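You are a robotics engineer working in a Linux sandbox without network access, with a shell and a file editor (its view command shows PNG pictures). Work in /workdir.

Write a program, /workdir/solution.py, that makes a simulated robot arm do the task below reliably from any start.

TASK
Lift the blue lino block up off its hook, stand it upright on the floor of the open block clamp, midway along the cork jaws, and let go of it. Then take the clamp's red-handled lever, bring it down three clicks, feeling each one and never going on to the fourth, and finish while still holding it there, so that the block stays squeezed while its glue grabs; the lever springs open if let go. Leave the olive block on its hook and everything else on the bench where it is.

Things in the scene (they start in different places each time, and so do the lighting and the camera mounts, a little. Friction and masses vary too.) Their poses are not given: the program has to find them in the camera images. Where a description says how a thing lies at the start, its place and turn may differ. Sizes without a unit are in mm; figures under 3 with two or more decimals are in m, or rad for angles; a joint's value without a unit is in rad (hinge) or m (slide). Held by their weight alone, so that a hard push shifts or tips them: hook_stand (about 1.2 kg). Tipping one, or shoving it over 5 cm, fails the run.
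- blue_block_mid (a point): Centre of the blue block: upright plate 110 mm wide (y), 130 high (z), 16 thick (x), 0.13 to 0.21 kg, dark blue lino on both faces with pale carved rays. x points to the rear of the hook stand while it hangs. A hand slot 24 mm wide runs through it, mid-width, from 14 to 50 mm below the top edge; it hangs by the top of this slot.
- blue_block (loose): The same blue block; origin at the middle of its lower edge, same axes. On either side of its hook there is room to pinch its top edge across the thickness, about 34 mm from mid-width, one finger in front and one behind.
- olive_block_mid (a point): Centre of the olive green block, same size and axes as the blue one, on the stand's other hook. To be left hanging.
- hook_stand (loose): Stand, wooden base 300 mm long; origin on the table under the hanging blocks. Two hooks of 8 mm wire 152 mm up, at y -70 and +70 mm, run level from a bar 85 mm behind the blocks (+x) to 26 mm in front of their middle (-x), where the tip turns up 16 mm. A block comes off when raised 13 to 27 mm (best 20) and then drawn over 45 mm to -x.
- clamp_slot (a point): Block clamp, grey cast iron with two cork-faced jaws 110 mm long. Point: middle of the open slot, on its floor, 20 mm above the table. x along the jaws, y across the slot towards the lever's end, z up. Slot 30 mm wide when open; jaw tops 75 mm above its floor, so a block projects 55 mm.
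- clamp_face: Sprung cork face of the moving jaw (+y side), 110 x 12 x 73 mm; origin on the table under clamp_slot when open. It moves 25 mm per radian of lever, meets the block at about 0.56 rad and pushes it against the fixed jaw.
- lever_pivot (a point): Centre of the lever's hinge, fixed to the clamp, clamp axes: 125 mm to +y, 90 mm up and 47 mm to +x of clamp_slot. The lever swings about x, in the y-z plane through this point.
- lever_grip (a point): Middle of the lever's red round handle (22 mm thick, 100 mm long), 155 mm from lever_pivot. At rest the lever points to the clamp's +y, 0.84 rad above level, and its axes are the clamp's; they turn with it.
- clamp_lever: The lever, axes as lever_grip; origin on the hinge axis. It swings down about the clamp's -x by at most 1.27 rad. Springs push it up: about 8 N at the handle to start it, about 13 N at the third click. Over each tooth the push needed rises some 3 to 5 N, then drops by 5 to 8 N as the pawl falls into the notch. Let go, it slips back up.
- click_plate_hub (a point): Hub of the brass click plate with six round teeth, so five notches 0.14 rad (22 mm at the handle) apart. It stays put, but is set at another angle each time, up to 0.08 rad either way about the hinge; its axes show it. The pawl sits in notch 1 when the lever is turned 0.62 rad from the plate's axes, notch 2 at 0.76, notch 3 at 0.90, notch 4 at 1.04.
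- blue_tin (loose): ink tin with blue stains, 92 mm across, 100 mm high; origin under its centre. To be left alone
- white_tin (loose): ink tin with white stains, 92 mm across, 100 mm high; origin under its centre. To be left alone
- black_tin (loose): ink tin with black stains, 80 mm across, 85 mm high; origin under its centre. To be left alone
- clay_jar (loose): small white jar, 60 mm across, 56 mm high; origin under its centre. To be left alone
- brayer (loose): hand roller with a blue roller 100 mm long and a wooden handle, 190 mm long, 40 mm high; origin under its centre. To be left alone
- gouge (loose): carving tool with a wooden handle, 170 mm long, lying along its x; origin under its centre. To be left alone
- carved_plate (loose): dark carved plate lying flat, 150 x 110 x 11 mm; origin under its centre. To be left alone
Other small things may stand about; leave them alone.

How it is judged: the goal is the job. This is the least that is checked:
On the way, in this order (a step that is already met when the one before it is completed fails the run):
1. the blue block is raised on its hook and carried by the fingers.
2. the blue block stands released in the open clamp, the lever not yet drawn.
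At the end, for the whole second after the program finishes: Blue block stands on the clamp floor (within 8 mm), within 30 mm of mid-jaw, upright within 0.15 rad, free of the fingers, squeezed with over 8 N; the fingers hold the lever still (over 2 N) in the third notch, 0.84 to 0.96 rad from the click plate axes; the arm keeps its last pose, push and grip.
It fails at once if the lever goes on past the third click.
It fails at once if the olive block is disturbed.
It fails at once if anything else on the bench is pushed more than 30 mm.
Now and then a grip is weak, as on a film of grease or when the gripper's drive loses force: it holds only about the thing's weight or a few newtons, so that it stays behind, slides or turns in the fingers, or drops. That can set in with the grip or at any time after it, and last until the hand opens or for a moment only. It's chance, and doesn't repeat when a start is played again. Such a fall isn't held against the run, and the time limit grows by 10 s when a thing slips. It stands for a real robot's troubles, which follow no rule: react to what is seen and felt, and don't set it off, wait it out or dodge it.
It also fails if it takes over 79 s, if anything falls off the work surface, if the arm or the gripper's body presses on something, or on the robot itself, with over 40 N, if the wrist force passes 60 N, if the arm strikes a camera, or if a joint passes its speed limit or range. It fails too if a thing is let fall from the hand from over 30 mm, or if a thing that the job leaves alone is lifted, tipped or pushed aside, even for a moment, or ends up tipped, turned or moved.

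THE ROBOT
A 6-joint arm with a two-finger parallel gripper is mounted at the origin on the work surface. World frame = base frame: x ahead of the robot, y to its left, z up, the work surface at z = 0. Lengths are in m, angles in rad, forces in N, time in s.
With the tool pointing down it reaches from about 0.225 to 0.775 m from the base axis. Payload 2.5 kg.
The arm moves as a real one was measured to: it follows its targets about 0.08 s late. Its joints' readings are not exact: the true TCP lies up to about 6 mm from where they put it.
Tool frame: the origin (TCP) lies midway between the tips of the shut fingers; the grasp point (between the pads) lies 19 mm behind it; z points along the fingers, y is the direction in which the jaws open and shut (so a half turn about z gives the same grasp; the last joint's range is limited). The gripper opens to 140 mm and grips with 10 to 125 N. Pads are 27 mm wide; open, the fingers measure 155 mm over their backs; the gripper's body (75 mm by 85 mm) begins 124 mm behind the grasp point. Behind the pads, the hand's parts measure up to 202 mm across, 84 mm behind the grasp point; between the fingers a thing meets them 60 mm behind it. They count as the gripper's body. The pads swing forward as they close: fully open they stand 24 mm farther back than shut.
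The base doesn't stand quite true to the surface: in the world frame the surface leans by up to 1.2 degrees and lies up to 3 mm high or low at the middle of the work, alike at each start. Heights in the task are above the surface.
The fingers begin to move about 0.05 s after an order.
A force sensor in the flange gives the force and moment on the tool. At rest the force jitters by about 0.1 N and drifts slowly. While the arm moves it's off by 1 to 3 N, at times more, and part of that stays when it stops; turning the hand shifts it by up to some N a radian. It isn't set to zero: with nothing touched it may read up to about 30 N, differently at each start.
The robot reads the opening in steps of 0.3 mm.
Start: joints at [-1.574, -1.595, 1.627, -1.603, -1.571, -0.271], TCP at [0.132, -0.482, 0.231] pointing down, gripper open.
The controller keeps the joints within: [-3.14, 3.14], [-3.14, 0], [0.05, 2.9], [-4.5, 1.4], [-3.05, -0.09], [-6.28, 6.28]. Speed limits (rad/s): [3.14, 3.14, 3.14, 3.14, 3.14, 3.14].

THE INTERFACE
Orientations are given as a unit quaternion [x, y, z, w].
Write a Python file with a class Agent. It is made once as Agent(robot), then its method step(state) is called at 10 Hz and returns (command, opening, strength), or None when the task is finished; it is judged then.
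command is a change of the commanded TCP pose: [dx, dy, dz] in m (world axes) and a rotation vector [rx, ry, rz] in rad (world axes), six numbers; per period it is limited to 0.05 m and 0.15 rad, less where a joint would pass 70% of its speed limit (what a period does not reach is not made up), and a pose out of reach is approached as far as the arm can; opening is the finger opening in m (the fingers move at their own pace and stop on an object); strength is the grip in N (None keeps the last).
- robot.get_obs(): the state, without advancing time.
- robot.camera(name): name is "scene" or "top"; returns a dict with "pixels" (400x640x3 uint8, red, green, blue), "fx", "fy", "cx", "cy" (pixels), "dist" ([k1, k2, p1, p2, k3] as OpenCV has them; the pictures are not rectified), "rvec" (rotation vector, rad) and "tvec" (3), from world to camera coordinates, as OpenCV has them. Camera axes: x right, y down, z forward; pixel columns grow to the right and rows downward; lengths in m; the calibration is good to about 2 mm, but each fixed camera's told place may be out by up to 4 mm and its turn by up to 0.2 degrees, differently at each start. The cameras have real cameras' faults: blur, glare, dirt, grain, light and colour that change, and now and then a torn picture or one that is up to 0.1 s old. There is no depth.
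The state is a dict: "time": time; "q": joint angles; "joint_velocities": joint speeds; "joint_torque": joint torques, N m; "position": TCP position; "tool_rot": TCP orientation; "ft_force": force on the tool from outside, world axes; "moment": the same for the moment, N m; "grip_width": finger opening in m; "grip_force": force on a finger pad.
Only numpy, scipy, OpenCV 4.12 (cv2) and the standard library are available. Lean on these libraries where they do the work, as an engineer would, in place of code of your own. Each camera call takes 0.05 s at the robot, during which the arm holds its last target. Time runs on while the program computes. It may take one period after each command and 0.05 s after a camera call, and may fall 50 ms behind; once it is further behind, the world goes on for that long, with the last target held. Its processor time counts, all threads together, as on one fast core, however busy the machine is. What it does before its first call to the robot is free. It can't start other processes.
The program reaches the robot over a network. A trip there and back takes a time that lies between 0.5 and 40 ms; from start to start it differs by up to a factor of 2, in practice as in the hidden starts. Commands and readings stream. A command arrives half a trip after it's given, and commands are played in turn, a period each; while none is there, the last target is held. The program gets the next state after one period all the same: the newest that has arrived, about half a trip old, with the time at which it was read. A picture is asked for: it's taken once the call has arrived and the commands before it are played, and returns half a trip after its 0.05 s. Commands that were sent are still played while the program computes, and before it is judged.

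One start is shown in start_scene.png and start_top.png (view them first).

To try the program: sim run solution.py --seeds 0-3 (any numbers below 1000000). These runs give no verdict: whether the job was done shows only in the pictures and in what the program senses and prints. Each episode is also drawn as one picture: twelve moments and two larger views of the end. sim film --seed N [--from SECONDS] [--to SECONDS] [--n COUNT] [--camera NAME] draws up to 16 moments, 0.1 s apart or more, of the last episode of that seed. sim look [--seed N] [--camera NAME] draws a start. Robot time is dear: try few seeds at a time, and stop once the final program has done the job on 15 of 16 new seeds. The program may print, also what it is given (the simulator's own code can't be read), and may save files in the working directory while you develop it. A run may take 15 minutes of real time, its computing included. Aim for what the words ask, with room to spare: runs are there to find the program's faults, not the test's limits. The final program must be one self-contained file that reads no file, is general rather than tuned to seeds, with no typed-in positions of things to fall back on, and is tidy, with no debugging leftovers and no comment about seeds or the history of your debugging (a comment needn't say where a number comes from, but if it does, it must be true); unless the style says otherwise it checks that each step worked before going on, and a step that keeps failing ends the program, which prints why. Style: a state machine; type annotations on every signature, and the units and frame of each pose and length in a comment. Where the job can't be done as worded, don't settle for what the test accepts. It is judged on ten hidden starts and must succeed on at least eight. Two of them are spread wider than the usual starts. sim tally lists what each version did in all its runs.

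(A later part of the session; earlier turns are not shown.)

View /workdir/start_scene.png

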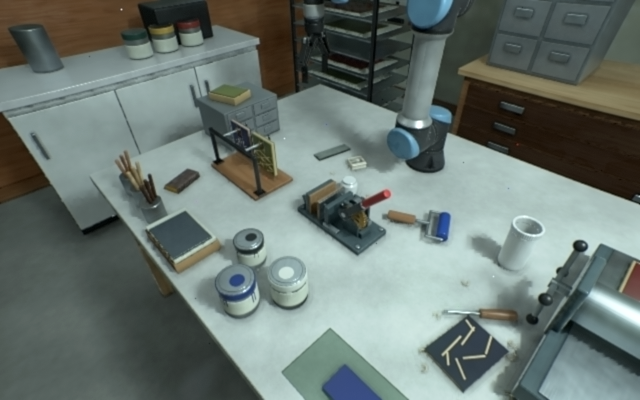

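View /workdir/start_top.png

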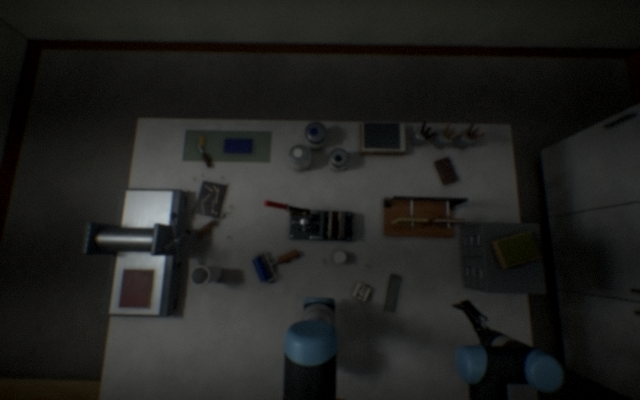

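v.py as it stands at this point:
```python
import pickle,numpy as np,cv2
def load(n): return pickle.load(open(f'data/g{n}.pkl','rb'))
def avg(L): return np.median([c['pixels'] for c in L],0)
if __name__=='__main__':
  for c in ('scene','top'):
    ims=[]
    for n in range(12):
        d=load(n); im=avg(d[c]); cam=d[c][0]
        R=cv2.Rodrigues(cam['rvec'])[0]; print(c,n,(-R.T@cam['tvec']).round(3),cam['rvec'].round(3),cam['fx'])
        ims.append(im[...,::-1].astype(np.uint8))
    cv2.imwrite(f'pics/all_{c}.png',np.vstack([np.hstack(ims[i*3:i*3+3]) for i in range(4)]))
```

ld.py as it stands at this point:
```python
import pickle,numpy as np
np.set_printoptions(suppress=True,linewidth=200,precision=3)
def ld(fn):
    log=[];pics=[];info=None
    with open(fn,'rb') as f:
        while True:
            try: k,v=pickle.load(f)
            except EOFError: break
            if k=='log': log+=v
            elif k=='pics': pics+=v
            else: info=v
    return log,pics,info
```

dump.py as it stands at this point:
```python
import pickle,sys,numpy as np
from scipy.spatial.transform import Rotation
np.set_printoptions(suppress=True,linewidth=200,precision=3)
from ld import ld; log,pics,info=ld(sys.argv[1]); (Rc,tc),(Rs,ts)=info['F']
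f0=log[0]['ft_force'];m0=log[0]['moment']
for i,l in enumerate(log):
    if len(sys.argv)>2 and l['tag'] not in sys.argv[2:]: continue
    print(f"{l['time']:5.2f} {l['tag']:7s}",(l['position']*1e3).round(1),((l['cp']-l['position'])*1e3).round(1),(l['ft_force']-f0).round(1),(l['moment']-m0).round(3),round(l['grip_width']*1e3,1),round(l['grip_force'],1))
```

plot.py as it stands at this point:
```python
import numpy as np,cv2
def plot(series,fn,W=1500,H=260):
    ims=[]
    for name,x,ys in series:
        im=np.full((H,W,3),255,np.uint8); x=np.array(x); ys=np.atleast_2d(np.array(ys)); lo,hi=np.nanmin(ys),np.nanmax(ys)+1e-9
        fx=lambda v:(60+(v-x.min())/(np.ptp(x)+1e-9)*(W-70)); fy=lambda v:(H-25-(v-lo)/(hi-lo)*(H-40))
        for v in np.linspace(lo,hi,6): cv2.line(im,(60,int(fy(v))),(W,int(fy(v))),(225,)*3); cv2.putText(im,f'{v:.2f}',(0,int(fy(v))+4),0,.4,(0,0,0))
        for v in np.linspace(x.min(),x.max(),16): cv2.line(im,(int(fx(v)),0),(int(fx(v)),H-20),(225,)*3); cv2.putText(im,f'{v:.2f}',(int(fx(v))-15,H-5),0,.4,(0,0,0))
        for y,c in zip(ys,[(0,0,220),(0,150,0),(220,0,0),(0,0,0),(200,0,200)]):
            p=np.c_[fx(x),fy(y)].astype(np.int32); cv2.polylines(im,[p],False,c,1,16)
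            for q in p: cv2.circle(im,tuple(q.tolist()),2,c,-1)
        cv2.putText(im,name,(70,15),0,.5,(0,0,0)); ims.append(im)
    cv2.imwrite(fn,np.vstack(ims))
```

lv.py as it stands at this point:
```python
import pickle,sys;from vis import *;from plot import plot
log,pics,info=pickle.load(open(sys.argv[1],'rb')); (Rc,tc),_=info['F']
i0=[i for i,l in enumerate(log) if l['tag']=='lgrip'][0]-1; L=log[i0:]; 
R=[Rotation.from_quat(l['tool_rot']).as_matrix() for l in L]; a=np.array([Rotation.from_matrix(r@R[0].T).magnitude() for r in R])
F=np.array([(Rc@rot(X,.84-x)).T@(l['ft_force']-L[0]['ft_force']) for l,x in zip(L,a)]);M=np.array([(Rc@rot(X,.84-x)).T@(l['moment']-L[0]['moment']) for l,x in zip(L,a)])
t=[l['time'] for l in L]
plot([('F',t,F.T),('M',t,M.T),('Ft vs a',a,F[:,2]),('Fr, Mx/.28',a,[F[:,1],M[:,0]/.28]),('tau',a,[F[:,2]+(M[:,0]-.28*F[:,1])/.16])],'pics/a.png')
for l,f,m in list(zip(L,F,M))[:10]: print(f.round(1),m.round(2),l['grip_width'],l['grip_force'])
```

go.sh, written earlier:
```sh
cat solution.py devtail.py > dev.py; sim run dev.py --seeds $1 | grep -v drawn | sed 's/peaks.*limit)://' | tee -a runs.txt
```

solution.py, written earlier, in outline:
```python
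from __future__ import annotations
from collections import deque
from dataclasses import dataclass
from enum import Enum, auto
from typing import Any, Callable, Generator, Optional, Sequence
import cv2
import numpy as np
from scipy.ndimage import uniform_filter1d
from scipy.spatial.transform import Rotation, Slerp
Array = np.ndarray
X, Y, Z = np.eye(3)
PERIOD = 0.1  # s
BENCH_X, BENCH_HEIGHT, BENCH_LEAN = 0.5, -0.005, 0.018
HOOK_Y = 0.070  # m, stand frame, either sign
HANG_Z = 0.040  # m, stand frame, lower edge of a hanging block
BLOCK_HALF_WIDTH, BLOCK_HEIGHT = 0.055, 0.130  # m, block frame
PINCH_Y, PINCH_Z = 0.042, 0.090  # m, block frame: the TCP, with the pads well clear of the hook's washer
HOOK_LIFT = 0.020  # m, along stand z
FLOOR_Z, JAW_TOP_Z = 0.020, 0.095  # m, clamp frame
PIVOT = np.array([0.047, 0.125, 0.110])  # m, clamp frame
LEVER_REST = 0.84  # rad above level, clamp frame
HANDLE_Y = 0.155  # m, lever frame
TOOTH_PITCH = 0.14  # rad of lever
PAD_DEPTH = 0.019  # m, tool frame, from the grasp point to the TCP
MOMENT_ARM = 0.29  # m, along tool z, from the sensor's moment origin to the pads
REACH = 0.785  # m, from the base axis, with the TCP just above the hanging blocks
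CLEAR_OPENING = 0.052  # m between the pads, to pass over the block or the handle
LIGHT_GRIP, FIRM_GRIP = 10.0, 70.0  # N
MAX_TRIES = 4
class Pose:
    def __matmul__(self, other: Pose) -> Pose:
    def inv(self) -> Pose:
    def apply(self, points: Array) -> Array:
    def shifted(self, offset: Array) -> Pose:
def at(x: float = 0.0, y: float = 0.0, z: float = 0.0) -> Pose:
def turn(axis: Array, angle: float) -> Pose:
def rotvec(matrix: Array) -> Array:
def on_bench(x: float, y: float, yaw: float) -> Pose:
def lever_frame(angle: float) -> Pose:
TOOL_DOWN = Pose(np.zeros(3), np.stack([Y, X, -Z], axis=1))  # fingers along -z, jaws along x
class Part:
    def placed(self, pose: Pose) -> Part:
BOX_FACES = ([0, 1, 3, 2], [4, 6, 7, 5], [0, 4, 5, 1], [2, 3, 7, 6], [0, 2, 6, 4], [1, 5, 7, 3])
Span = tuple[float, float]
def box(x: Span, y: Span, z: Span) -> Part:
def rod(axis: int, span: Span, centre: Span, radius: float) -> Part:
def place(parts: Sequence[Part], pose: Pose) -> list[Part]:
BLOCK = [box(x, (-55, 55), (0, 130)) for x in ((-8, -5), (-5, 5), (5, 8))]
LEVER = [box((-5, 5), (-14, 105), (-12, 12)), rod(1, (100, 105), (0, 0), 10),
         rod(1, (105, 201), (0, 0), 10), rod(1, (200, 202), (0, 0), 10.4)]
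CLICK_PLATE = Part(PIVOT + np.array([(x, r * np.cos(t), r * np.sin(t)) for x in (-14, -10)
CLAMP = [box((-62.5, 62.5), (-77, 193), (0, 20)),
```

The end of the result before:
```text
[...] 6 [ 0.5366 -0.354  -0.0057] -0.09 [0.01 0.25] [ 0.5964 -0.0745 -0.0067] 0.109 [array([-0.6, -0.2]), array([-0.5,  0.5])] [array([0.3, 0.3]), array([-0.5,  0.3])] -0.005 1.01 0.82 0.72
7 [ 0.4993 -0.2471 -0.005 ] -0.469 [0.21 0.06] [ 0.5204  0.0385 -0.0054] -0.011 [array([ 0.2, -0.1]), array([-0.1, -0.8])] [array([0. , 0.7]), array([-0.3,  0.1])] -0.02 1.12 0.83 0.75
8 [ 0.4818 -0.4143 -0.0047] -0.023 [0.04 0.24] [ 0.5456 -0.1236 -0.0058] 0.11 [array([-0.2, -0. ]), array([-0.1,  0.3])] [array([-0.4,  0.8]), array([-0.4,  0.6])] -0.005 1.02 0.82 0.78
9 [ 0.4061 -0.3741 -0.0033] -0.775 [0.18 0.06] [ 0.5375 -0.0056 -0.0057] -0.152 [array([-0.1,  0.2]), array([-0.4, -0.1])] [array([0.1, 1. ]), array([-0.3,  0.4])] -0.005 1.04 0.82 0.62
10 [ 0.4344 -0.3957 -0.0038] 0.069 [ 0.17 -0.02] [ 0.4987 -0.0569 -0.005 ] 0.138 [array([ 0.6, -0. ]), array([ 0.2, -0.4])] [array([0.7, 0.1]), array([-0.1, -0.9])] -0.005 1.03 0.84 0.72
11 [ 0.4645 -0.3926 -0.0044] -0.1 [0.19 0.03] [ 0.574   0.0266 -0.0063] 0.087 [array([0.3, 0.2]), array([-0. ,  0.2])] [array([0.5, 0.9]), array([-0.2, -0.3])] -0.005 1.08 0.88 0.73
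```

```bash
cd /workdir; cat > t3.py <<'E'
from solution import *; from v import load; import time
np.set_printoptions(suppress=True,linewidth=200,precision=1)
for n in range(12):
  d=load(n); out=[]
  for M,P in((STAND_MARKS,STAND),(CLAMP_MARKS,CLAMP)):
    V=[View(d['scene'],.6),View(d['top'],.9)]; c0=[v.centre for v in V]; q=search_bench(V,M)[1]; Q=[]
    for it in range(3):
        for v,c in zip(V,c0): v.centre=c
        q=fit(V,lambda q:place(P,on_bench(*q)),q,np.array([.0015,.0015,.012]),np.array([.05,.05,.5]),.25); Q.append(q*1e3)
    out+=[Q[0]-Q[2],Q[1]-Q[2]]
  print(n,*out)
E
OMP_NUM_THREADS=1 python3 t3.py; bash go.sh 1-4
```

```text
0 [-0.   0.6  0.3] [-0.2  0.8 -0.1] [ 1.2 -0.6  4.5] [ 0.1 -0.2 -0. ]
1 [2.6 4.8 1.3] [0.9 0.9 0.2] [-1.2 -0.2 -1.6] [-0.2  0.1 -0.3]
2 [ 0.2 -0.7  0.4] [ 0.1 -0.1 -0. ] [-0.  -0.1  0.5] [ 0.5 -0.1  0.5]
3 [ 0.8  2.1 -1. ] [0.4 0.1 0.1] [-0.5  0.2 -0.7] [-1.3  0.2 -0.9]
4 [ 0.6  3.6 -1.1] [ 0.3  1.2 -0.6] [-0.9 -0.3 -0.8] [0.  0.1 0.1]
5 [-0.6 -1.3  0.4] [ 0.1  0.  -0. ] [ 1.2 -0.4  2.2] [ 0.9 -0.8  0.9]
6 [-0.4  0.   0. ] [-0.1 -0.   0.1] [-0.2  0.6 -1.4] [ 0.8  0.2 -0.6]
7 [-0.2  0.3 -0.2] [-0.2  0.3 -0.2] [ 4.5 -1.  12.7] [ 0.4 -0.1  0.3]
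8 [-0.1 -0.4  0.5] [-0.1  0.1  0. ] [ 5.2 -0.5 19.6] [-0.2  0.6 -0.4]
9 [ 1.  -1.1  0.7] [-0.1 -0.3 -0.4] [-0.9  0.3 -1. ] [-0.4  0.3 -0.3]
10 [ 1.6  0.8 -0.4] [0.1 0.1 0.1] [0.1 0.2 0.5] [ 0.2 -0.4  0.4]
11 [ 0.2 -0.9  0.5] [-0.5 -0.9  0.5] [-0.4  0.2 -0.2] [ 0.2 -0.2  0.2]
seed 1: ran (35.31 s, 1.56 s of it while the program computed)
   {'wrist_N': 21.18, 'joint_speed': 0.45}
  printed:
    /workdir/data/e145733_30.pkl
      dev CARRY (array([ 0., 17., -0.]), array([ 0.007, -0.   ,  0.   ]))
      dev RELEASE (array([ 0. , 15.4,  1.3]), array([-0.008, -0.   , -0.   ]))
    Done: the block is clamped and the lever is held in the third notch.
      dev DRAW_LEVER ([0.4841255730125139, 0.6239051019277713, 0.7634620500696433], 0.8900000000000009, 0.8747063326120996)
      SURVEY 0.0, PINCH_BLOCK 3.4, RAISE_BLOCK 6.5, UNHOOK 7.8, CARRY 9.8, AIM 13.0, ENTER_SLOT 13.4, SEAT 15.4, RELEASE 17.5, GRASP_LEVER 20.8, DRAW_LEVER 23.6, DONE 33.8
seed 2: ran (35.88 s, 1.42 s of it while the program computed)
   {'wrist_N': 18.77, 'joint_speed': 0.45}
  printed:
    /workdir/data/e145733_42.pkl
      dev CARRY (array([ 0. , 10.2, -1.1]), array([ 0.014, -0.   ,  0.   ]))
      dev RELEASE (array([-0. ,  7.9,  0.4]), array([-0.007,  0.   , -0.   ]))
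    Done: the block is clamped and the lever is held in the third notch.
      dev DRAW_LEVER ([0.5125126510331162, 0.6523371802537763, 0.7921049134729133], 0.8700000000000009, 0.9031462678191976)
      SURVEY 0.0, PINCH_BLOCK 3.2, RAISE_BLOCK 6.2, UNHOOK 7.5, CARRY 9.6, AIM 12.9, ENTER_SLOT 13.4, SEAT 15.4, RELEASE 17.5, GRASP_LEVER 20.8, DRAW_LEVER 23.8, DONE 34.4
seed 3: ran (35.53 s, 1.49 s of it while the program computed)
   {'wrist_N': 23.66, 'joint_speed': 0.43}
  printed:
    /workdir/data/e145732_54.pkl
      dev CARRY (array([ 0. ,  8.1, -2.8]), array([ 0.064, -0.   , -0.   ]))
      dev RELEASE (array([ 0. , 35.6, -2.4]), array([ 0.378,  0.   , -0.   ]))
    Done: the block is clamped and the lever is held in the third notch.
      dev DRAW_LEVER ([0.546924069578083, 0.6867342744029438, 0.8194057951106092], 0.9350000000000008, 0.9305241787362614)
      SURVEY 0.0, PINCH_BLOCK 3.1, RAISE_BLOCK 6.2, UNHOOK 7.5, CARRY 9.5, AIM 13.3, ENTER_SLOT 13.7, SEAT 15.7, RELEASE 17.0, GRASP_LEVER 20.3, DRAW_LEVER 23.0, DONE 34.0
seed 4: ran (34.63 s, 1.45 s of it while the program computed)
   {'wrist_N': 22.95, 'joint_speed': 0.38}
  printed:
    /workdir/data/e145732_65.pkl
      dev CARRY (array([-0. , -3.9,  6.8]), array([-0.018, -0.   ,  0.   ]))
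      dev RELEASE (array([-0. , -1. ,  7.2]), array([0.04, 0.  , 0.  ]))
    Done: the block is clamped and the lever is held in the third notch.
      dev DRAW_LEVER ([0.44846306890614185, 0.5885941815658131, 0.7216152077351273], 0.8450000000000009, 0.833507910486888)
      SURVEY 0.0, PINCH_BLOCK 3.4, RAISE_BLOCK 6.5, UNHOOK 7.8, CARRY 9.8, AIM 12.7, ENTER_SLOT 13.2, SEAT 15.2, RELEASE 17.3, GRASP_LEVER 20.6, DRAW_LEVER 23.5, DONE 33.1
4 run
```

```bash
cd /workdir; cat > sb.py <<'E'
from solution import *; from ld import ld; import sys
rows=[]
for fn in sys.argv[1:]:
    log,pics,info=ld(fn); row=[]; clamp=Pose(*info['F'][0][::-1]); pinch=Pose(*info['pinch']); goal=Pose(*info['goal'])
    for tag in('AIM','RELEASE','DRAW_LEVER'):
        P=[p for p in pics if p[0]==tag][-3:]
        if not P: row.append(np.zeros((450,450,3),np.uint8)); continue
        v=View([p[3] for p in P],.6); v.centre=info['vc']['scene']; l=log[P[0][1]-1]; tcp=Pose(l['position'],Rotation.from_quat(l['tool_rot']).as_matrix())
        e=tcp@pinch.inv() if tag=='AIM' else goal if tag=='RELEASE' else tcp@at(0,0,-.06)
        u=v.project(e.apply([0,0,.07])).astype(int)-45; im=v.img if 0 else v.image[u[1]:u[1]+90,u[0]:u[0]+90]
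        im=cv2.resize((255*np.clip(im/np.percentile(im,95),0,1)**.8)[...,::-1].astype(np.uint8),None,fx=5,fy=5,interpolation=cv2.INTER_CUBIC)
        def L(P,col): cv2.polylines(im,[((v.project(np.array(P))-u+.5)*5).astype(np.int32)],True,col,1,16)
        if tag!='DRAW_LEVER':
            s=see_block(v,e,place([box((8, 16), (-13.5, 13.5), (0, 70))], e @ at(0, PINCH_Y, PINCH_Z)),-1) if tag=='AIM' else see_block(v,e,place(CLAMP[5:8],clamp),.06)
            face=BLOCK[2].corners[BOX_FACES[1]]; L(e.apply(face),(0,255,0))
            if s: L(s.apply(face),(0,0,255))
        row.append(im)
        if tag=='AIM': row.append(cv2.resize((v.cues['blue'][u[1]:u[1]+90,u[0]:u[0]+90,None]*[255,255,255]).astype(np.uint8),None,fx=5,fy=5))
    rows.append(np.hstack(row))
cv2.imwrite('pics/b.png',np.vstack(rows))
E
python3 sb.py data/e145733_30.pkl data/e145733_42.pkl data/e145732_54.pkl data/e145732_65.pkl; python3 dump.py data/e145732_54.pkl PINCH_BLOCK RAISE_BLOCK UNHOOK CARRY AIM ENTER_SLOT SEAT | tr -s ' ' | tail -n +18 | cut -c1-120
```

View /workdir/pics/b.png

```text
 4.89 PINCH_BLOCK [ 494.2 -524.9 125.1] [ 0. -0. 0.] [ 0.1 -0. -0.4] [ 0.009 -0.037 -0.011] 52.0 0.0
 4.99 PINCH_BLOCK [ 494.2 -524.9 125.2] [-0. -0. -0.] [-0.5 -0.1 -0.2] [ 0.016 -0.033 -0.007] 52.0 0.0
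 5.09 PINCH_BLOCK [ 494.2 -524.9 125.1] [ 0. -0. 0.] [-0.1 -0.2 -0.2] [ 0.012 -0.042 -0.004] 47.8 0.0
 5.19 PINCH_BLOCK [ 494.2 -524.9 125.1] [ 0. -0. 0.] [-0. -0.1 -0.2] [ 0.009 -0.04 -0.007] 42.8 0.0
 5.29 PINCH_BLOCK [ 494.2 -524.9 125.1] [ 0. 0. -0.] [-0.1 -0. -0.4] [ 0.012 -0.04 -0.004] 37.8 0.0
 5.39 PINCH_BLOCK [ 494.2 -524.9 125.2] [ 0. 0. -0.] [-0.3 -0.1 -0.3] [ 0.011 -0.041 -0.007] 32.8 0.0
 5.49 PINCH_BLOCK [ 494.2 -524.9 125.1] [0. 0. 0.] [-0.1 -0. -0.5] [ 0.014 -0.044 -0.005] 27.8 0.0
 5.59 PINCH_BLOCK [ 494.2 -524.9 125.1] [-0. -0. 0.] [-0.1 -0.1 -0.3] [ 0.007 -0.035 -0.001] 22.8 0.0
 5.69 PINCH_BLOCK [ 494.2 -524.9 125.1] [-0. 0. -0.] [ 3.1 -0.1 0.8] [-0.008 -0.928 -0.112] 18.1 8.4
 5.79 PINCH_BLOCK [ 494.3 -524.9 125.2] [ 0.2 0. -0. ] [5.1 0.8 0.5] [ 0.26 -1.072 -0.063] 15.8 10.8
 5.89 PINCH_BLOCK [ 494.5 -524.9 125.2] [ 0.2 -0. -0. ] [ 0. 0. -0.] [0.046 0.088 0.018] 15.8 10.8
 5.99 PINCH_BLOCK [ 494.7 -524.9 125.3] [ 0. 0. -0.2] [-0.2 -0. 1.1] [0.167 0.158 0.03 ] 14.2 71.5
 6.09 PINCH_BLOCK [ 494.6 -524.9 125.3] [ 0. 0. -0.2] [-0.2 -0.1 1.3] [0.18 0.171 0.027] 14.2 71.5
 6.19 PINCH_BLOCK [ 494.6 -524.9 125.3] [ 0. 0. -0.2] [0.2 0.1 1.4] [0.186 0.167 0.033] 14.2 71.5
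 6.29 RAISE_BLOCK [ 494.6 -524.8 125.6] [ 0.1 -0. 2. ] [ 0.8 -0.4 -2.4] [-0.102 -0.071 0.011] 14.2 71.2
 6.39 RAISE_BLOCK [ 494.6 -524.8 127.6] [ 0.1 -0.1 2.5] [ 0.2 0. -2.8] [-0.057 -0.055 -0.002] 14.2 71.2
 6.49 RAISE_BLOCK [ 494.7 -524.8 130.1] [ 0.1 -0.1 2.5] [-0.1 -0.6 -2.5] [-0.06 -0.056 -0.002] 14.2 71.2
 6.59 RAISE_BLOCK [ 494.8 -524.8 132.6] [ 0.1 -0.1 2.5] [ 0.4 -0. -1.7] [-0.058 -0.048 0.003] 14.2 71.2
 6.69 RAISE_BLOCK [ 494.8 -524.8 135.1] [ 0.1 -0. 2.5] [-0.4 0.1 -2.5] [-0.061 -0.041 -0.003] 14.2 71.2
 6.79 RAISE_BLOCK [ 494.8 -524.8 137.6] [ 0.1 -0. 2.5] [-0.1 -0.3 -3.1] [-0.058 -0.042 0.002] 14.2 71.2
 6.89 RAISE_BLOCK [ 494.9 -524.8 140.1] [ 0.1 -0.1 2.5] [ 0.1 -0.5 -3.5] [-0.054 -0.049 -0. ] 14.2 71.2
 6.99 RAISE_BLOCK [ 494.9 -524.8 142.6] [ 0.1 -0.1 2.5] [ 0.5 -1. -2.9] [-0.069 -0.054 -0.004] 14.2 71.2
 7.09 RAISE_BLOCK [ 495. -524.9 144.7] [0. 0. 0.4] [ 0.4 -1.2 -1.9] [-0.076 -0.055 -0.001] 14.2 71.2
 7.19 RAISE_BLOCK [ 495. -524.9 145. ] [ 0. -0. 0.1] [-0.1 -1.2 -2.8] [-0.074 -0.056 0.006] 14.2 71.2
 7.29 RAISE_BLOCK [ 495. -524.8 145. ] [ 0.1 -0. 0.2] [-0.1 -1.3 -2.9] [-0.07 -0.052 0.002] 14.2 71.2
 7.39 RAISE_BLOCK [ 495. -524.8 144.9] [ 0.1 -0. 0.2] [ 0.2 -1.2 -2.6] [-0.063 -0.055 0.004] 14.2 71.2
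 7.49 RAISE_BLOCK [ 495. -524.8 144.9] [ 0.1 -0.1 0.2] [-0.1 -3.4 -5. ] [-1.241 -0.036 0.027] 14.2 74.6
 7.59 UNHOOK [ 494.6 -524.9 144.9] [-1.5 -0.1 0.3] [ 0.7 -1.4 -2.6] [-0.053 -0.11 -0.005] 14.2 73.7
 7.69 UNHOOK [ 492.8 -524.9 144.9] [-1.8 -0.1 0.3] [ 0.3 -0.6 -2.5] [-0.062 -0.066 -0.002] 14.2 73.7
 7.79 UNHOOK [ 490.8 -524.9 145. ] [-1.8 -0.1 0.3] [-0.1 -0.6 -2.7] [-0.05 -0.053 -0. ] 14.2 73.7
 7.89 UNHOOK [ 488.8 -525. 145. ] [-1.8 -0.1 0.2] [ 0.1 -0.8 -2.2] [-0.061 -0.055 0.006] 14.2 73.7
 7.99 UNHOOK [ 486.8 -525.1 145.1] [-1.8 -0.1 0.2] [-0.3 -0.2 -2.4] [-0.05 -0.052 -0.002] 14.2 73.7
 8.09 UNHOOK [ 484.8 -525.1 145.1] [-1.8 -0.1 0.2] [ 0.3 -0.7 -2.2] [-0.064 -0.055 -0.005] 14.2 73.7
 8.19 UNHOOK [ 482.8 -525.2 145.1] [-1.8 -0.1 0.2] [ 0.2 -1.6 -2.9] [-0.06 -0.053 0.001] 14.2 73.7
 8.29 UNHOOK [ 480.8 -525.2 145.2] [-1.7 -0.1 0.2] [ 0.3 -0.4 -2.2] [-0.054 -0.056 -0.001] 14.2 73.7
 8.39 UNHOOK [ 478.8 -525.3 145.2] [-1.8 -0.1 0.2] [ 0.2 -1.5 -2.1] [-0.068 -0.063 0.001] 14.2 73.7
 8.49 UNHOOK [ 476.8 -525.3 145.2] [-1.8 -0.1 0.2] [-0. -0.7 -3. ] [-0.053 -0.052 0.004] 14.2 73.7
 8.59 UNHOOK [ 474.8 -525.5 145.3] [-1.8 -0.1 0.2] [ 0.8 -0.1 -2.8] [-0.047 -0.064 0.003] 14.2 73.7
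 8.69 UNHOOK [ 472.8 -525.5 145.3] [-1.8 -0.1 0.2] [ 0.3 -0.1 -2.2] [-0.054 -0.056 -0.004] 14.2 73.7
 8.79 UNHOOK [ 471.2 -525.6 145.4] [-0.2 -0. 0.2] [-0. -0. -2.4] [-0.052 -0.007 0.003] 14.2 73.7
 8.89 UNHOOK [ 470. -525.5 145.3] [-4. -0.2 0.3] [ 1.2 -0.2 -2.6] [-0.035 -0.175 -0.008] 14.2 73.7
 8.99 UNHOOK [ 465.6 -525.7 145.4] [-4.6 -0.2 0.3] [ 1.2 -0.9 -2.3] [-0.053 -0.066 0.006] 14.2 73.7
 9.09 UNHOOK [ 460.6 -525.9 145.5] [-4.6 -0.2 0.3] [ 0.4 -0.3 -2.5] [-0.057 -0.043 -0.003] 14.2 73.7
 9.19 UNHOOK [ 455.6 -526. 145.6] [-4.5 -0.2 0.3] [ 0.1 -0.6 -2.1] [-0.063 -0.049 -0. ] 14.2 73.7
 9.29 UNHOOK [ 450.6 -526.2 145.7] [-4.5 -0.2 0.3] [-0.2 -0.4 -2.2] [-0.05 -0.053 -0.003] 14.2 73.7
 9.39 UNHOOK [ 445.6 -526.3 145.8] [-4.5 -0.2 0.2] [-0.2 -1.2 -2.9] [-0.061 -0.057 0. ] 14.2 73.7
 9.49 UNHOOK [ 441.6 -526.6 146. ] [-0.5 0. 0.1] [-0.3 -0.8 -1.7] [-0.071 0.065 0.004] 14.2 73.7
 9.59 CARRY [ 439.6 -526.4 146.6] [-5.8 -0.4 3.5] [ 0.7 -0.6 -2.7] [-0.041 -0.226 -0.011] 14.2 73.7
 9.69 CARRY [ 432.3 -526.5 151.2] [-9.9 -0.6 9.7] [ 0.6 -1.4 -2.7] [-0.044 -0.153 -0.004] 14.2 73.7
 9.79 CARRY [ 420.9 -526.9 162.7] [-12.5 -0.7 16.8] [-0.1 0.2 -3.9] [-0.054 -0.132 -0.004] 14.2 73.7
 9.89 CARRY [ 408. -527.5 181.3] [-9.2 -0.4 20.7] [ 0.4 -1.3 -3.5] [-0.08 0.051 0.01 ] 14.2 73.7
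 9.99 CARRY [ 398.2 -528. 203.8] [-7.6 -0.2 21.8] [-0.1 -0.6 -4.9] [-0.06 -0.011 0.003] 14.2 73.7
10.09 CARRY [ 390.1 -527.3 226.5] [-6.9 4.4 17.8] [ 0.5 -0.9 -2.3] [-0.197 -0.025 0.007] 14.2 73.7
10.19 CARRY [ 382.8 -521.3 244.3] [-5.7 11.8 11.1] [-0.2 -1.4 -1.8] [-0.269 0.007 0.013] 14.2 73.7
10.29 CARRY [ 376.8 -507.1 254.8] [-4.7 19.4 4.2] [ 0.2 -4.1 -0. ] [-0.285 -0.002 0.014] 14.2 73.7
10.39 CARRY [ 371.8 -485.5 258.8] [-4.2 22.4 1.3] [ 0.3 0.4 -2.5] [-0.136 -0.035 0.001] 14.2 73.7
10.49 CARRY [ 367.3 -461.1 260.2] [-4.2 22.6 1. ] [-2.1 -1.2 -1.2] [-0.061 -0.026 -0.001] 14.2 73.7
10.59 CARRY [ 362.7 -436.5 261.4] [-4.2 22.6 1. ] [-0.2 -2.2 -2.8] [-0.056 -0.026 -0.009] 14.2 73.7
10.69 CARRY [ 358.2 -411.9 262.5] [-4.2 22.5 0.9] [-0. -1.5 -2.1] [-0.059 -0.025 -0.004] 14.2 73.7
10.79 CARRY [ 353.7 -387.3 263.6] [-4.2 22.5 0.9] [-0.9 -0.6 -3.2] [-0.053 -0.019 -0.016] 14.2 73.7
10.89 CARRY [ 349.2 -362.8 264.7] [-4.2 22.5 1. ] [ 0.1 -1.6 -4.3] [-0.043 -0.016 -0.015] 14.2 73.7
10.99 CARRY [ 344.7 -338.2 265.8] [-4.2 22.5 1. ] [ 1.2 -2.4 -2.1] [-0.051 -0.005 -0.015] 14.2 73.7
11.09 CARRY [ 340.8 -313.6 266.7] [-1.9 22.4 0.3] [-1. -2.4 -3.6] [-0.044 0.068 -0.025] 14.2 73.7
11.19 CARRY [ 339.6 -289.2 267. ] [ 1.2 22.3 -0.5] [-0.3 -0.5 -2.9] [-0.045 0.085 -0.051] 14.2 73.7
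11.29 CARRY [ 341.9 -264.9 266.3] [ 4.4 22.3 -1.3] [-1.9 -1.9 -3.1] [-0.033 0.089 -0.04 ] 14.2 73.7
11.39 CARRY [ 347. -240.7 264.9] [ 5.2 22.3 -1.5] [-0.3 -2.5 -2.9] [-0.042 0.034 -0.033] 14.2 73.7
11.49 CARRY [ 352.9 -216.4 263.2] [ 5.3 22.2 -1.4] [-1.1 -2.2 -2.5] [-0.026 0.003 -0.045] 14.2 73.7
11.59 CARRY [ 358.8 -192.2 261.6] [ 5.3 22.3 -1.4] [-0.4 -2.1 -2.6] [-0.028 0.013 -0.04 ] 14.2 73.7
11.69 CARRY [ 364.8 -168. 259.9] [ 5.3 22.3 -1.4] [ 0.5 -1.2 -2.4] [-0.03 0.007 -0.045] 14.2 73.7
11.79 CARRY [ 370.7 -143.8 258.3] [ 5.3 22.3 -1.4] [-1.5 -1.9 -3.2] [-0.03 0.009 -0.041] 14.2 73.7
11.89 CARRY [ 376.7 -119.5 256.7] [ 5.3 22.3 -1.4] [ 1.7 -1.7 -2.4] [-0.014 0.008 -0.05 ] 14.2 73.7
11.99 CARRY [382.6 -95.3 255.1] [ 5.3 22.3 -1.4] [ 0.3 -0.9 -3.6] [-0.012 0.01 -0.047] 14.2 73.7
12.09 CARRY [388.5 -71.1 253.4] [ 5.3 22.3 -1.4] [ 0.2 -2. -3. ] [-0.013 -0.001 -0.046] 14.2 73.7
12.19 CARRY [394.5 -46.9 251.8] [ 5.3 22.4 -1.4] [-0.8 -3.4 -1.7] [-0.018 0.009 -0.051] 14.2 73.7
12.29 CARRY [400.4 -22.7 250.2] [ 5.3 22.4 -1.4] [-1.1 -2.2 -0.9] [-0.012 0.011 -0.045] 14.2 73.7
12.39 CARRY [406.3 1.5 248.6] [ 5.3 22.4 -1.4] [-0.2 -0.9 -1.9] [-0.008 0.011 -0.05 ] 14.2 73.7
12.49 CARRY [412.3 25.7 246.9] [ 5.4 22.4 -1.4] [ 0.6 -2.2 -2.2] [ 0.008 0.021 -0.064] 14.2 73.7
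12.59 CARRY [418.2 49.9 245.3] [ 5.4 22.4 -1.4] [-0.9 -1.8 -3.6] [-0. 0.017 -0.057] 14.2 73.7
12.69 CARRY [424.1 73.6 243.2] [ 4.7 20.1 -3.7] [-0.7 -1. -0.9] [ 0.067 0.007 -0.051] 14.2 73.7
12.79 CARRY [429. 93.7 237.9] [ 2.9 13.2 -9.3] [ 0.2 -1.1 -0.5] [ 0.198 -0.035 -0.058] 14.2 73.7
12.89 CARRY [431.7 106.4 227.7] [ 1.3 5.7 -9.5] [ 1.1 -1.2 -3.3] [ 0.209 -0.028 -0.068] 14.2 73.7
12.99 CARRY [432.5 111.6 217.9] [ 0.3 0.5 -6.7] [-0.4 -0.7 -2.4] [ 0.156 0.009 -0.066] 14.2 73.7
13.09 CARRY [432.4 112.2 211.8] [ 0.4 -0.1 -0.5] [-0.5 -1.6 -3.2] [ 0.024 0.034 -0.068] 14.2 73.7
13.19 CARRY [432.6 112.2 211.1] [ 0.2 -0. 0.2] [-0.4 -2.3 -2.2] [ 0.01 0.016 -0.064] 14.2 73.7
13.29 CARRY [432.7 112.1 211.1] [ 0.1 -0. 0.1] [-0.5 -2.3 -2.1] [ 0.012 0.018 -0.062] 14.2 73.7
13.74 AIM [432.7 112.1 211.1] [0.1 0. 0.1] [-0.4 -2.2 -2.1] [ 0.015 0.014 -0.063] 14.2 73.7
13.84 ENTER_SLOT [432.8 112.1 210.7] [-0. -0. -2.1] [-0.2 -2.4 -2. ] [ 0.013 0.005 -0.057] 14.2 73.7
13.94 ENTER_SLOT [432.7 112.1 207.7] [-0. 0. -4.5] [-0.8 -1.6 -1.5] [ 0.022 0.007 -0.066] 14.2 73.7
14.04 ENTER_SLOT [432.6 112.1 202.4] [-0.1 -0. -6.2] [-1.4 -1.2 -1.5] [ 0.019 0.011 -0.068] 14.2 73.7
14.14 ENTER_SLOT [432.4 112.1 196. ] [ 0.1 -0. -4.1] [-1.8 -2.1 -2.1] [ 0.01 0.031 -0.063] 14.2 73.7
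14.24 ENTER_SLOT [432.2 112.1 191.9] [ 0.2 -0. -1.7] [-0.6 -2.3 -3.2] [ 0.014 0.024 -0.065] 14.2 73.7
14.34 ENTER_SLOT [432.2 112.1 190.3] [ 0.2 -0. -0. ] [ 0. -2. -2.8] [ 0.016 0.019 -0.058] 14.2 73.7
14.44 ENTER_SLOT [432.3 112.1 189.8] [ 0.1 -0. -1. ] [-0.1 -2.2 -2.2] [ 0.005 0.004 -0.057] 14.2 73.7
14.54 ENTER_SLOT [432.3 112.1 188.5] [ 0.1 -0. -1.2] [-1. -1.7 -2.3] [ 0.021 0.023 -0.064] 14.2 73.7
14.64 ENTER_SLOT [432.2 112.1 187.1] [ 0.1 -0. -1.2] [-1.5 -2.3 -2.7] [ 0.021 0.029 -0.061] 14.2 73.7
14.74 ENTER_SLOT [432.2 112.1 185.6] [ 0.1 0. -1.2] [-1.3 -1.2 -2. ] [ 0.018 0.024 -0.064] 14.2 73.7
14.84 ENTER_SLOT [432.2 112.1 184.2] [ 0.1 -0. -1.2] [-0.8 -2.7 -2.3] [ 0.015 0.017 -0.06 ] 14.2 73.7
14.94 ENTER_SLOT [432.2 112.1 182.7] [ 0.1 0. -1.2] [-0.6 -2. -2.2] [ 0.01 0.014 -0.068] 14.2 73.7
15.04 ENTER_SLOT [432.1 112.1 181.2] [ 0.1 0. -1.2] [-1.2 -2.8 -2.4] [ 0.016 0.02 -0.061] 14.2 73.7
15.14 ENTER_SLOT [432.1 112.1 179.8] [ 0.1 -0. -1.2] [-0.2 -2.1 -1.6] [ 0.006 0.018 -0.062] 14.2 73.7
15.24 ENTER_SLOT [432.1 112.1 178.3] [ 0.1 -0. -1.2] [-0.8 -2.3 -1.3] [ 0.022 0.02 -0.063] 14.2 73.7
15.34 ENTER_SLOT [432. 112.1 176.8] [ 0.1 0. -1.2] [-0.1 -1.9 -1.8] [ 0.017 0.012 -0.067] 14.2 73.7
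15.44 ENTER_SLOT [432. 112.1 175.4] [ 0.1 -0. -1.2] [-0.3 -3.2 -2.5] [ 0.002 0.012 -0.053] 14.2 73.7
15.54 ENTER_SLOT [432. 112.1 173.9] [ 0.1 -0. -1.2] [ 0.2 -2.4 -2.4] [ 0.016 0.014 -0.056] 14.2 73.7
15.64 ENTER_SLOT [432. 112.1 172.5] [ 0.1 -0. -1.2] [ 0.5 -1.6 -1.3] [ 0.011 0.014 -0.061] 14.2 73.7
15.74 ENTER_SLOT [431.9 112.1 171.2] [ 0.2 -0. 0. ] [ 1.1 -2. -2.3] [ 0.011 0.009 -0.066] 14.2 73.7
15.84 SEAT [432. 112.1 170. ] [-0.1 -0. -4.7] [ 0.3 -2.3 -1.4] [ 0.01 -0.008 -0.067] 14.2 73.7
15.94 SEAT [431.9 112.1 164.7] [-0. 0. -5.4] [ 0. -2.5 -1.9] [ 0.014 0.021 -0.065] 14.2 73.7
16.04 SEAT [431.7 112.1 158.7] [ 0. 0. -5.4] [-1.3 -2.9 -2.8] [ 0.008 0.017 -0.061] 14.2 73.7
16.14 SEAT [431.6 112.1 152.6] [ 0. -0. -5.4] [-1.2 -2.5 -1.8] [ 0.007 0.03 -0.06 ] 14.2 73.7
16.24 SEAT [431.5 112.1 146.6] [ 0. -0. -5.4] [ 0. -2.2 -1.1] [ 0.017 0.024 -0.066] 14.2 73.7
16.34 SEAT [431.4 112.1 140.7] [ 0. -0. -5.4] [-0.1 -2.9 -2.4] [ 0.004 0.015 -0.061] 14.2 73.7
16.44 SEAT [431.3 112.1 134.7] [ 0. -0. -5.4] [-0.8 -1.9 -1.9] [ 0.014 0.021 -0.065] 14.2 73.7
16.54 SEAT [431.2 112.1 128.7] [ 0. -0. -5.4] [-0.7 -2.2 -2.3] [ 0.014 0.018 -0.069] 14.2 73.7
16.64 SEAT [431.1 112.1 122.6] [ 0. -0. -5.4] [-1.4 -1.8 -1. ] [ 0.018 0.028 -0.065] 14.2 73.7
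16.74 SEAT [430.8 112.1 117.5] [ 0.2 0. -1.5] [-1.5 -2.7 1.4] [ 0.016 0.078 -0.058] 14.2 74.1
16.84 SEAT [431.3 112.1 116.9] [-0.5 -0. 0.8] [ 0.8 -1.8 1.7] [ 0.042 -0.879 -0.063] 14.2 74.4
16.94 SEAT [431.1 112.1 117.7] [-0.2 0. 0. ] [-0.8 -1.1 -0.5] [ 0.026 -0.215 -0.067] 14.2 74.1
17.04 SEAT [430.9 112.1 117.8] [-0.1 0. -0. ] [-0.4 -1.5 -0.5] [ 0.024 -0.236 -0.068] 14.2 74.0
```

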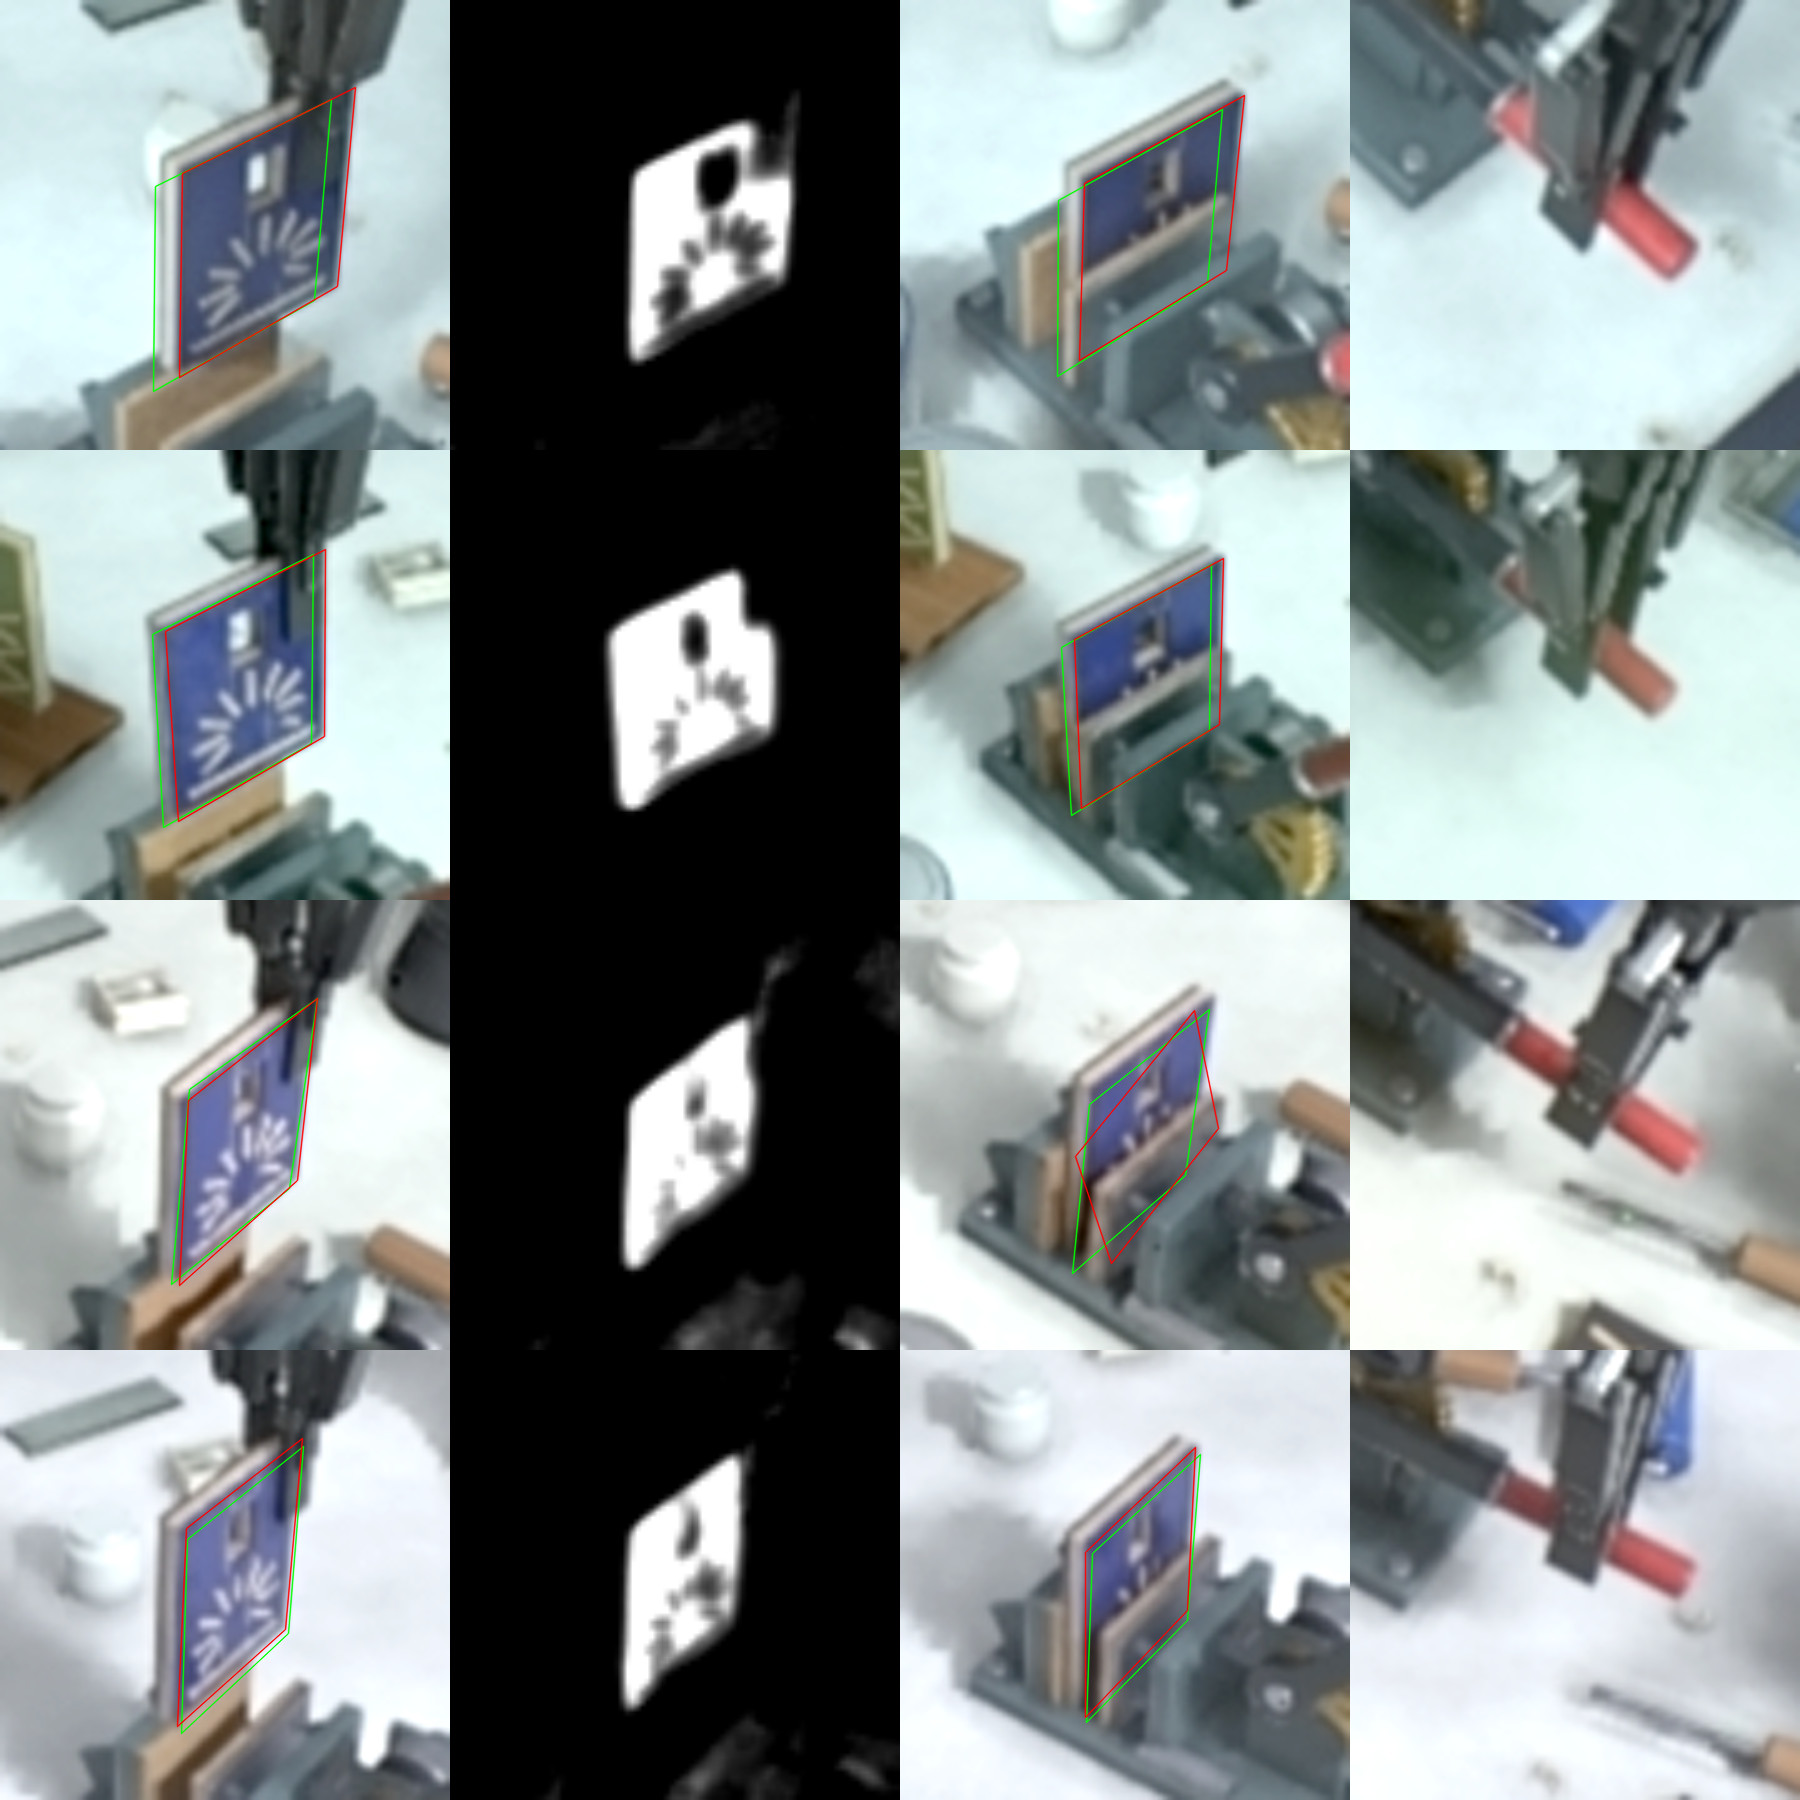

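```bash
cd /workdir; cat > lv.py <<'E'
import sys;from solution import *;from plot import plot;from ld import ld
S=[]
for fn in sys.argv[1:]:
    log,pics,info=ld(fn); clamp=Pose(*info['F'][0][::-1]); h=Pose(*info['handle'])
    L=[l for l in log if l['tag'] in('DRAW_LEVER','RETURN_LEVER')]
    a=[LEVER_REST-rotvec(clamp.R.T@Rotation.from_quat(l['tool_rot']).as_matrix()@h.R.T)[0] for l in L]
    F=np.array([(clamp@lever_frame(l['angle'])).R.T@(l['ft_force']-l['tare'][:3]) for l in L])
    S.append((fn,a,F.T[::-1]))
plot(S,'pics/a.png',H=min(300,1800//len(S)))
E
python3 lv.py data/e14573*
```

View /workdir/pics/a.png

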